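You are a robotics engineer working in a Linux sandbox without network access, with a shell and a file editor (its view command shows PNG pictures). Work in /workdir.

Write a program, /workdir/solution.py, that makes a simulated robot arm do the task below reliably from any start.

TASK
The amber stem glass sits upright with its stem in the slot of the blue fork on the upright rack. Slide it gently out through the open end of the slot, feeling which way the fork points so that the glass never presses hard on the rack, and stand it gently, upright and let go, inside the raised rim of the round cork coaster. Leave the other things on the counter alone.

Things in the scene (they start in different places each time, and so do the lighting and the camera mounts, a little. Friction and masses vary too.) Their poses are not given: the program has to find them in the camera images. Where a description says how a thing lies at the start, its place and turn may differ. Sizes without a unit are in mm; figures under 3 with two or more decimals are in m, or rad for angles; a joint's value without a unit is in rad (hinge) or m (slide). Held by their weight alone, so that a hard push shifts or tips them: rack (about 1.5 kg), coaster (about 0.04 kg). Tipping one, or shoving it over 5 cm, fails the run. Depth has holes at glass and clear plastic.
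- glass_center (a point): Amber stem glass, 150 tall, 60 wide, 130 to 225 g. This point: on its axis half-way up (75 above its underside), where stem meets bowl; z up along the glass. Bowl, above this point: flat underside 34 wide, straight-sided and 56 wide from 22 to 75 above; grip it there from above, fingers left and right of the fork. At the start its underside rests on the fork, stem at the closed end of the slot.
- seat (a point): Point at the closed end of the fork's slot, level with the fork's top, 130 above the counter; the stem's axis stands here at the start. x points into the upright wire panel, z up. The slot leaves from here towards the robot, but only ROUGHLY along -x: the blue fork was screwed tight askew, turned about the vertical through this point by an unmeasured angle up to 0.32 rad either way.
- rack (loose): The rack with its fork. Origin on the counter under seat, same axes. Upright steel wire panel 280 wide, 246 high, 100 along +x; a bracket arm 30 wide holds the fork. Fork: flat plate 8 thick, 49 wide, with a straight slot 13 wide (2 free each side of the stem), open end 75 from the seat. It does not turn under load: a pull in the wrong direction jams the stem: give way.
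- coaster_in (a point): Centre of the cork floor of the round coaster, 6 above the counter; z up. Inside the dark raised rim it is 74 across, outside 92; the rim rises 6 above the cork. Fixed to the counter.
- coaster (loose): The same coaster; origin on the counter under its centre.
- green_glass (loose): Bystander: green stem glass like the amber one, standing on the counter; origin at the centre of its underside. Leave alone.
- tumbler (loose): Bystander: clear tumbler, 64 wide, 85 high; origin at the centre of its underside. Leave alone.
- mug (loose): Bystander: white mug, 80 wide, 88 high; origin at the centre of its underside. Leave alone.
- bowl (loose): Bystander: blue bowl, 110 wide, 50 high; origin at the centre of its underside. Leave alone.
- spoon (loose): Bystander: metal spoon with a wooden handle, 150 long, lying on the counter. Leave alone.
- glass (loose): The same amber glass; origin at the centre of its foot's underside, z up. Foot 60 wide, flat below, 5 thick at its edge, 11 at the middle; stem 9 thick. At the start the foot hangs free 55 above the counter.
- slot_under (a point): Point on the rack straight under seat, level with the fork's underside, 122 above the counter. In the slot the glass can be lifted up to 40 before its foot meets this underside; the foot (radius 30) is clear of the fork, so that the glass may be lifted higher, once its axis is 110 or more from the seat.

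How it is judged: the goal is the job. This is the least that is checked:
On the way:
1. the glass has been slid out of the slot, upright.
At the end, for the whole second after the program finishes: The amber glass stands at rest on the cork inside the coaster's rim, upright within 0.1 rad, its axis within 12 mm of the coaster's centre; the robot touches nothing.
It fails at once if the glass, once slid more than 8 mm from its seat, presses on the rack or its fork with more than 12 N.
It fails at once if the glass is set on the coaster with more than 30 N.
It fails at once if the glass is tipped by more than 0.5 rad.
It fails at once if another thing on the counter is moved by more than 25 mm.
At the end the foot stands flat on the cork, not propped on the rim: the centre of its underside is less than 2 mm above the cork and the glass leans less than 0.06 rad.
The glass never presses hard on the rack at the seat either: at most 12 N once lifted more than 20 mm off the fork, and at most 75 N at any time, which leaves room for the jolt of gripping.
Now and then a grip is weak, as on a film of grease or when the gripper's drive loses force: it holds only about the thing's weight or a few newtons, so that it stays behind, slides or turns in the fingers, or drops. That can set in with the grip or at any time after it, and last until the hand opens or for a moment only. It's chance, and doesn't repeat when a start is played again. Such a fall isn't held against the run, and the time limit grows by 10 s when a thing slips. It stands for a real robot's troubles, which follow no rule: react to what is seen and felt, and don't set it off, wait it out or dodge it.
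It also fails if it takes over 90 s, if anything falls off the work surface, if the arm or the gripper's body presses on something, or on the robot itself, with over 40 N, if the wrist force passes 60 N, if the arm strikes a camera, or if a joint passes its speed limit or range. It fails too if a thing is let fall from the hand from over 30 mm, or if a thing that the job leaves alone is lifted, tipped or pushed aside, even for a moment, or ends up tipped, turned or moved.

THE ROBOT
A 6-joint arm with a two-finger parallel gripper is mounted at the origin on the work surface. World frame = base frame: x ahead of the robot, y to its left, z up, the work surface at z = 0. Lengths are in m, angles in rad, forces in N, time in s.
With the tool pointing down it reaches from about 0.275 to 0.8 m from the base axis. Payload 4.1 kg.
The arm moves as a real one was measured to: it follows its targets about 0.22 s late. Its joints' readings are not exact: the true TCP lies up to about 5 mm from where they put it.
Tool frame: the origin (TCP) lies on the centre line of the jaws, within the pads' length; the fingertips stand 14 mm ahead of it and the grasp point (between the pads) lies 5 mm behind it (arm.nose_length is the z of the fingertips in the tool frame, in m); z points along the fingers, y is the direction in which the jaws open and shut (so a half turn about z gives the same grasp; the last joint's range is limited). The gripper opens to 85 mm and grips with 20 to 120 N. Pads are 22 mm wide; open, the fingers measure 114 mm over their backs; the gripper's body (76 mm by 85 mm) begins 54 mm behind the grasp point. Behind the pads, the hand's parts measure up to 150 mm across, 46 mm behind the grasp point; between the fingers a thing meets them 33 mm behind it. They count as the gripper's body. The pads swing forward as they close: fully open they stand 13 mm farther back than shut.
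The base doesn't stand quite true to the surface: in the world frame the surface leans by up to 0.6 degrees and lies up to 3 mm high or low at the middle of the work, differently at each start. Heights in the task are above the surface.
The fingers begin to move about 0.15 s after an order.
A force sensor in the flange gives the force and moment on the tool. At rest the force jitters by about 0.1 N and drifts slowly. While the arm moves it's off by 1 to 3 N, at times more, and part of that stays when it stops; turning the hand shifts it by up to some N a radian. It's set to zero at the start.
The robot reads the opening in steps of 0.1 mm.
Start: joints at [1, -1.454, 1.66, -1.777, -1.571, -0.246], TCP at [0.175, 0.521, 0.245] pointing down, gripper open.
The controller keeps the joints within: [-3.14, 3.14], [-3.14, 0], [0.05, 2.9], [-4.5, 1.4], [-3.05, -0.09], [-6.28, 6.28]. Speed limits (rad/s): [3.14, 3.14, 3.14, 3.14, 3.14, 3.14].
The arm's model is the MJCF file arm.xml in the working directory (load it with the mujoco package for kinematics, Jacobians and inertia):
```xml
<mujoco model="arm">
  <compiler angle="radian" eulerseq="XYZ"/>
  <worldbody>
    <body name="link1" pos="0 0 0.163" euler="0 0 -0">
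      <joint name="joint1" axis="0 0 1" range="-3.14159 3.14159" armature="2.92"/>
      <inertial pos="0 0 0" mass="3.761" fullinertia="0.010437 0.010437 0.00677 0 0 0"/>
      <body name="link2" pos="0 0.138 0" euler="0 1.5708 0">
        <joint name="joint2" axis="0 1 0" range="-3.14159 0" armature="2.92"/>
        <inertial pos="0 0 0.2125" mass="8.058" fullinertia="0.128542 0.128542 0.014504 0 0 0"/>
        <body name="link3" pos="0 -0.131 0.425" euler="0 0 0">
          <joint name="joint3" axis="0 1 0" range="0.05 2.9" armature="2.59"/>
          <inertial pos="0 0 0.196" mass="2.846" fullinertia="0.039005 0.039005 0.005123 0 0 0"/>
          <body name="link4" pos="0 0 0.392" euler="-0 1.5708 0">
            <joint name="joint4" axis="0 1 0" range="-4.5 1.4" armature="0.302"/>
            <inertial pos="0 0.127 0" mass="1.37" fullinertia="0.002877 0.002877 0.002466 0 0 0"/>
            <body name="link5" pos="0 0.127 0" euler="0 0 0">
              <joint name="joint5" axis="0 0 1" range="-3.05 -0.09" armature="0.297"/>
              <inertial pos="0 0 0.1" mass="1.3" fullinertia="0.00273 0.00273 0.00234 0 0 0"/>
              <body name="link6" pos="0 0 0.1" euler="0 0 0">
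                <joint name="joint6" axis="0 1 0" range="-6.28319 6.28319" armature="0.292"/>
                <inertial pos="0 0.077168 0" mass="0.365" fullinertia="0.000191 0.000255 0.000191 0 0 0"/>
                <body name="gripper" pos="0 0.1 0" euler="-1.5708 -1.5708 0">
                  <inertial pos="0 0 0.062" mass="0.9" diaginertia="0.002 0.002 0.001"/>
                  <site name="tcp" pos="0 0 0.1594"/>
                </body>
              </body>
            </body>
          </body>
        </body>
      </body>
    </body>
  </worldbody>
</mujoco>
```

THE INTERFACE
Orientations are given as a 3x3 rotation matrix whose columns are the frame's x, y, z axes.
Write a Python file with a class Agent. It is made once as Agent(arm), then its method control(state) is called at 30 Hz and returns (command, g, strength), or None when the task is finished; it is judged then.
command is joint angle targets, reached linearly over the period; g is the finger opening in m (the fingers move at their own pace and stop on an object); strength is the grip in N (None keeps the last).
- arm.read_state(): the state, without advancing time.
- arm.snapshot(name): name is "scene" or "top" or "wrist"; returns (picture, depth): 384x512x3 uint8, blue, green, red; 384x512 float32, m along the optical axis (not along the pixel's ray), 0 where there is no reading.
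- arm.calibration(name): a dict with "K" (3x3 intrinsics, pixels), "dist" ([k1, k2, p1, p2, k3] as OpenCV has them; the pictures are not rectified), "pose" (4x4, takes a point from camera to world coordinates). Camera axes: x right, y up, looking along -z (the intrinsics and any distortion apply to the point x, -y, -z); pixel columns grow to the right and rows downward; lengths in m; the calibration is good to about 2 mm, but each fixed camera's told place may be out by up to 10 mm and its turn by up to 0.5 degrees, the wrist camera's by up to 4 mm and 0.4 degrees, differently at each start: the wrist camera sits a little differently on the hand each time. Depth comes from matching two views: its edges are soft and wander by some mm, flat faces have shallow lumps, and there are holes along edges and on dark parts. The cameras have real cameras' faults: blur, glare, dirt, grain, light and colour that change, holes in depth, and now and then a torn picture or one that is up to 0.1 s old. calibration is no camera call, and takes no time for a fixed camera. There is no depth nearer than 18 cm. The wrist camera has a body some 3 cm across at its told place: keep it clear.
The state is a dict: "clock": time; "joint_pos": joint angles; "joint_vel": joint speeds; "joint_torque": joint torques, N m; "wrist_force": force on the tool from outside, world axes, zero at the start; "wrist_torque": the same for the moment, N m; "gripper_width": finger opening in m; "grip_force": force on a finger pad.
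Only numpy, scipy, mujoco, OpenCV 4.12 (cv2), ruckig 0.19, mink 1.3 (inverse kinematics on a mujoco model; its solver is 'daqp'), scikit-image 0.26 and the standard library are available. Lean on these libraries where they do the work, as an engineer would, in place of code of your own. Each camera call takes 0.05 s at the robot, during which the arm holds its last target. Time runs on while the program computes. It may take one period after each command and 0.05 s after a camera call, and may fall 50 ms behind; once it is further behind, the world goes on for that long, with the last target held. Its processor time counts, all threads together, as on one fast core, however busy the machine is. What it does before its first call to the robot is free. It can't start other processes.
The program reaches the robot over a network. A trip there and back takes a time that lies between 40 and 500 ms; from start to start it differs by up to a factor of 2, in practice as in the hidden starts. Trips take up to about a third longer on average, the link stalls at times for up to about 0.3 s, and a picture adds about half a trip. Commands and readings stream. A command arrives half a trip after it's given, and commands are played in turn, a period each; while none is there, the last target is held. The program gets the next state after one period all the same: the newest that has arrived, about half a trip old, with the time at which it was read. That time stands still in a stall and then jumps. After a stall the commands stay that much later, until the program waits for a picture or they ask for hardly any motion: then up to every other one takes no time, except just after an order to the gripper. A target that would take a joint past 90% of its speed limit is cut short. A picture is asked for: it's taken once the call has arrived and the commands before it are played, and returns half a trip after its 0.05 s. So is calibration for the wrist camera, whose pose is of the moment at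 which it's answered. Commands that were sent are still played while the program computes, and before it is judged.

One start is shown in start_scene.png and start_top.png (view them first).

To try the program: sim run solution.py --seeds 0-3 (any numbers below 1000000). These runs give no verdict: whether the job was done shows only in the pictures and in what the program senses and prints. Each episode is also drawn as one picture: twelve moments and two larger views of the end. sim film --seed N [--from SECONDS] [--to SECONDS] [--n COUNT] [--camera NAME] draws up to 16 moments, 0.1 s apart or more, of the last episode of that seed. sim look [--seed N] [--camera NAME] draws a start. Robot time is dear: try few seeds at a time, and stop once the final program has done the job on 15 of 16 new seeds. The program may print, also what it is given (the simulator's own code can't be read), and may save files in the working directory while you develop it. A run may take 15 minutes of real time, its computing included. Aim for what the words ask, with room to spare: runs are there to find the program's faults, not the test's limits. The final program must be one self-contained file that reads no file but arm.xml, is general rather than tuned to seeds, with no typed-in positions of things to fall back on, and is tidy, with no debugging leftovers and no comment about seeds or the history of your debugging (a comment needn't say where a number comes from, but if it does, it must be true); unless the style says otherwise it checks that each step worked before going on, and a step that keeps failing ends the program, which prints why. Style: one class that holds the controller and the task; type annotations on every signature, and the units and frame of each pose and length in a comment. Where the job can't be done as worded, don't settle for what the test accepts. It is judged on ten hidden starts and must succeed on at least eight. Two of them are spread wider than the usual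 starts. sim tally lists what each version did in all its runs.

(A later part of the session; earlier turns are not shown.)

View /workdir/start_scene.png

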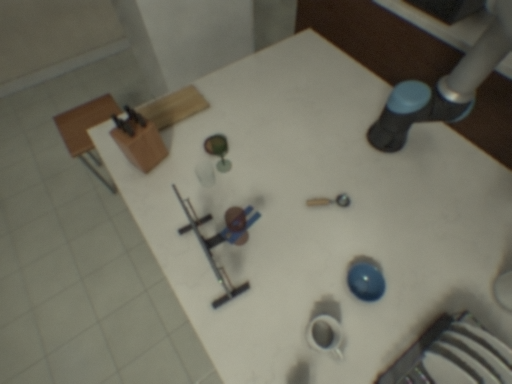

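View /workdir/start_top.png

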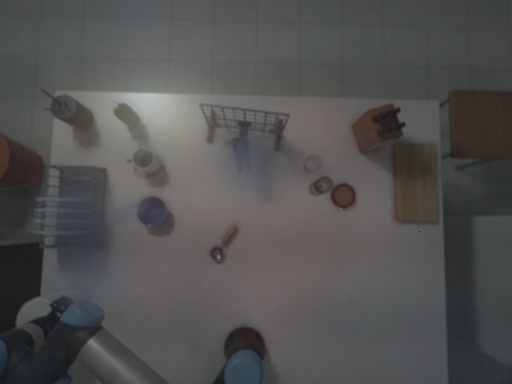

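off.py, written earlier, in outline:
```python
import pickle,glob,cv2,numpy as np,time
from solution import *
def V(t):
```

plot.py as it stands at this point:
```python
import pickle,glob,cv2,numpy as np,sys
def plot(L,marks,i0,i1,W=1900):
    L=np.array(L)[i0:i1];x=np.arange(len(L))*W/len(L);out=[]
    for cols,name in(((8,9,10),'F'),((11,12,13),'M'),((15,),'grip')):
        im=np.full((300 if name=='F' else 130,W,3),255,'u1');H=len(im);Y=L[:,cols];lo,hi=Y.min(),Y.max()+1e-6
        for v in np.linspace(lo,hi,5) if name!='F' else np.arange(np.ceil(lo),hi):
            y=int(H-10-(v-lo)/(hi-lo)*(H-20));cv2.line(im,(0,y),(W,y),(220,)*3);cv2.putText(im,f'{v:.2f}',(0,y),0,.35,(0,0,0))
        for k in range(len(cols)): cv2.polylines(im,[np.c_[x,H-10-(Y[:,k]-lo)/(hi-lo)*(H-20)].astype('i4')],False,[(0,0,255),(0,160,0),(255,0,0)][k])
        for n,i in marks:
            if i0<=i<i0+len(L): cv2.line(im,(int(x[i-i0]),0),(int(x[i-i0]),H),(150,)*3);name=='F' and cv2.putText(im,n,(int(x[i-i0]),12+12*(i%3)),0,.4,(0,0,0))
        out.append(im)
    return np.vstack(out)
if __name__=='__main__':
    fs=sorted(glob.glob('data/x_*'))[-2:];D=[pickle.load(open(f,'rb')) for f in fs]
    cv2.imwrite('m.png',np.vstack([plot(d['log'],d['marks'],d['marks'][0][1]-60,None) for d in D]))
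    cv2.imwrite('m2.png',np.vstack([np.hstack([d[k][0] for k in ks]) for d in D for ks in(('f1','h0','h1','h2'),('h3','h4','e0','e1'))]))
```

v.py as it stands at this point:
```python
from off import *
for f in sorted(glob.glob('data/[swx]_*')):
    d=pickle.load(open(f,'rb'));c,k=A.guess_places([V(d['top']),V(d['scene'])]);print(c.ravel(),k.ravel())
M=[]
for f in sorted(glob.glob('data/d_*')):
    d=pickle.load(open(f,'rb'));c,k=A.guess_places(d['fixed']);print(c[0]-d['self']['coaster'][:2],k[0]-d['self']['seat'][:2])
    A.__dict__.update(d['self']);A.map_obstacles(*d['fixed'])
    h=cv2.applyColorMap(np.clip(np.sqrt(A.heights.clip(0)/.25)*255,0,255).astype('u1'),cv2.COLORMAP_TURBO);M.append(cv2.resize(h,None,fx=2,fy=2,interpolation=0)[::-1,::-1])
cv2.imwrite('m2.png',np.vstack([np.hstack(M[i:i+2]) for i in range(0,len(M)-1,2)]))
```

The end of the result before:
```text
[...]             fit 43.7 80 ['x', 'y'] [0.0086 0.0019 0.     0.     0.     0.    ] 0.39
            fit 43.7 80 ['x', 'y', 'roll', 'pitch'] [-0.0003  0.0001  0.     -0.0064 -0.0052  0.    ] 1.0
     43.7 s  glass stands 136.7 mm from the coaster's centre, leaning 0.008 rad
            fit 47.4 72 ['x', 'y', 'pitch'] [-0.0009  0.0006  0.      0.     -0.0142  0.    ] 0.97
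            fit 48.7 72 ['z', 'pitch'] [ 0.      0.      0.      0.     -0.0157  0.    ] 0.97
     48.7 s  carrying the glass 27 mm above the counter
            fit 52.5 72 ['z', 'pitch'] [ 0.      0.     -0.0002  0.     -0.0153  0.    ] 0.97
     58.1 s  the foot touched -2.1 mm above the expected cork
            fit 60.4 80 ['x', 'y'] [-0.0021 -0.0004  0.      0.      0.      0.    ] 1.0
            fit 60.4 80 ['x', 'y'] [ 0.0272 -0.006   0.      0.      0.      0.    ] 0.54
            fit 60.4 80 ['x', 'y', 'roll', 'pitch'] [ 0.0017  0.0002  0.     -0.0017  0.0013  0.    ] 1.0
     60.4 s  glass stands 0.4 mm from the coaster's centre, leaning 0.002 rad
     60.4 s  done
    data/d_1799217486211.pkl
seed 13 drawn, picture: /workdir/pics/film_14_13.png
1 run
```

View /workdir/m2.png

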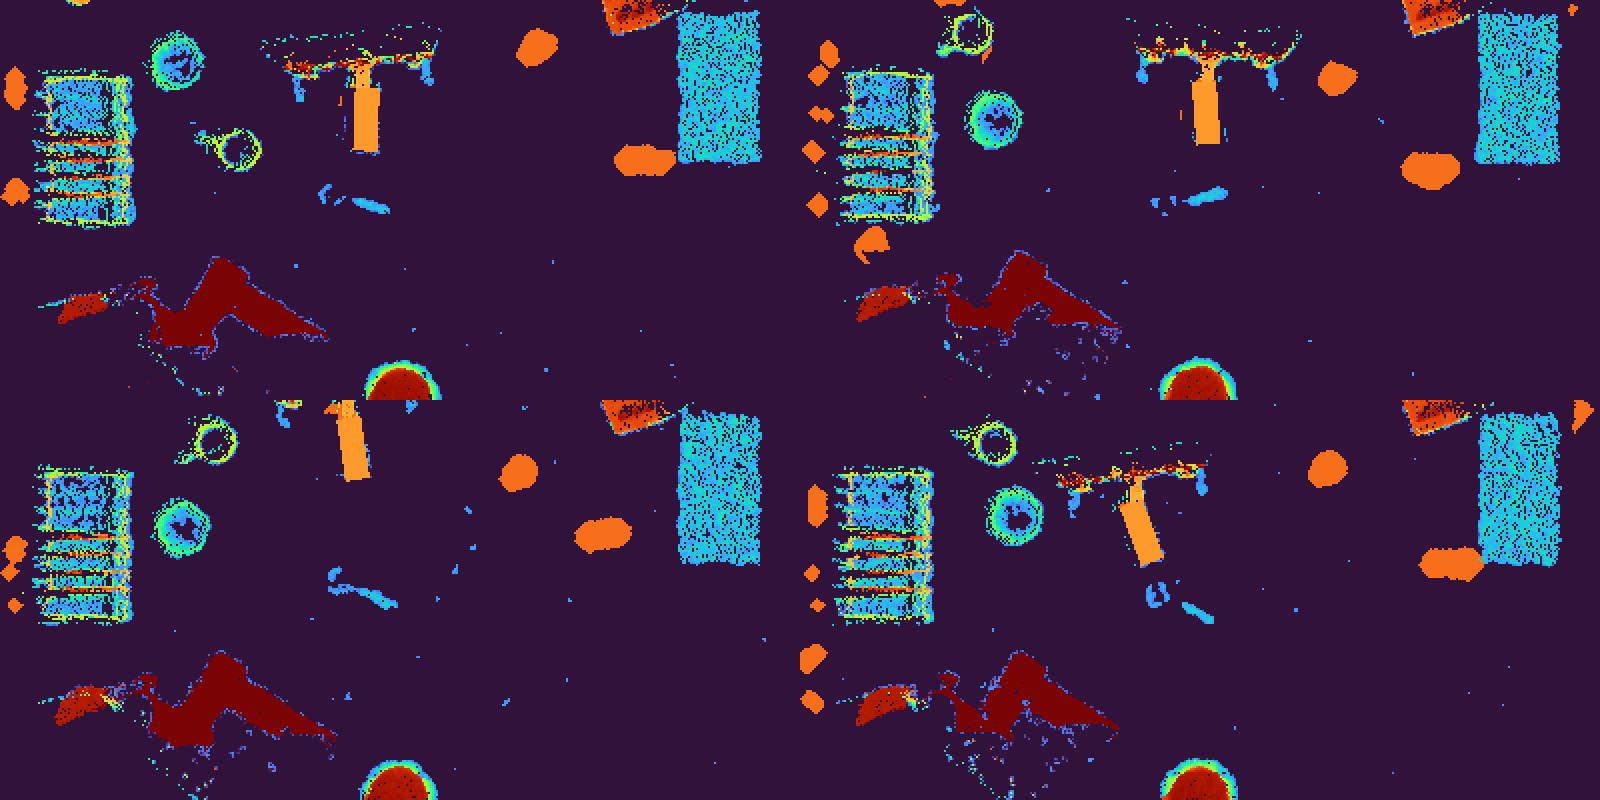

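```bash
cd /workdir; cat > v.py <<'E'
from off import *
from plot import plot
D=[pickle.load(open(f,'rb')) for f in sorted(glob.glob('data/d_*'))[-3:]]
cv2.imwrite('m.png',np.vstack([np.delete(plot(d['log'],d['marks'],d['marks'][0][1]+60,None),np.s_[300:430],0) for d in D]))
rows=[]
for d,ix in zip(D,((7,8,9,12),(7,9,10,11),(7,10,11,15))):
    rows.append(np.hstack([draw(*d['fits'][i][:4],d['fits'][i][4][0]) for i in ix]))
cv2.imwrite('m2.png',np.vstack(rows))
E
python v.py
```

View /workdir/m.png

View /workdir/m2.png

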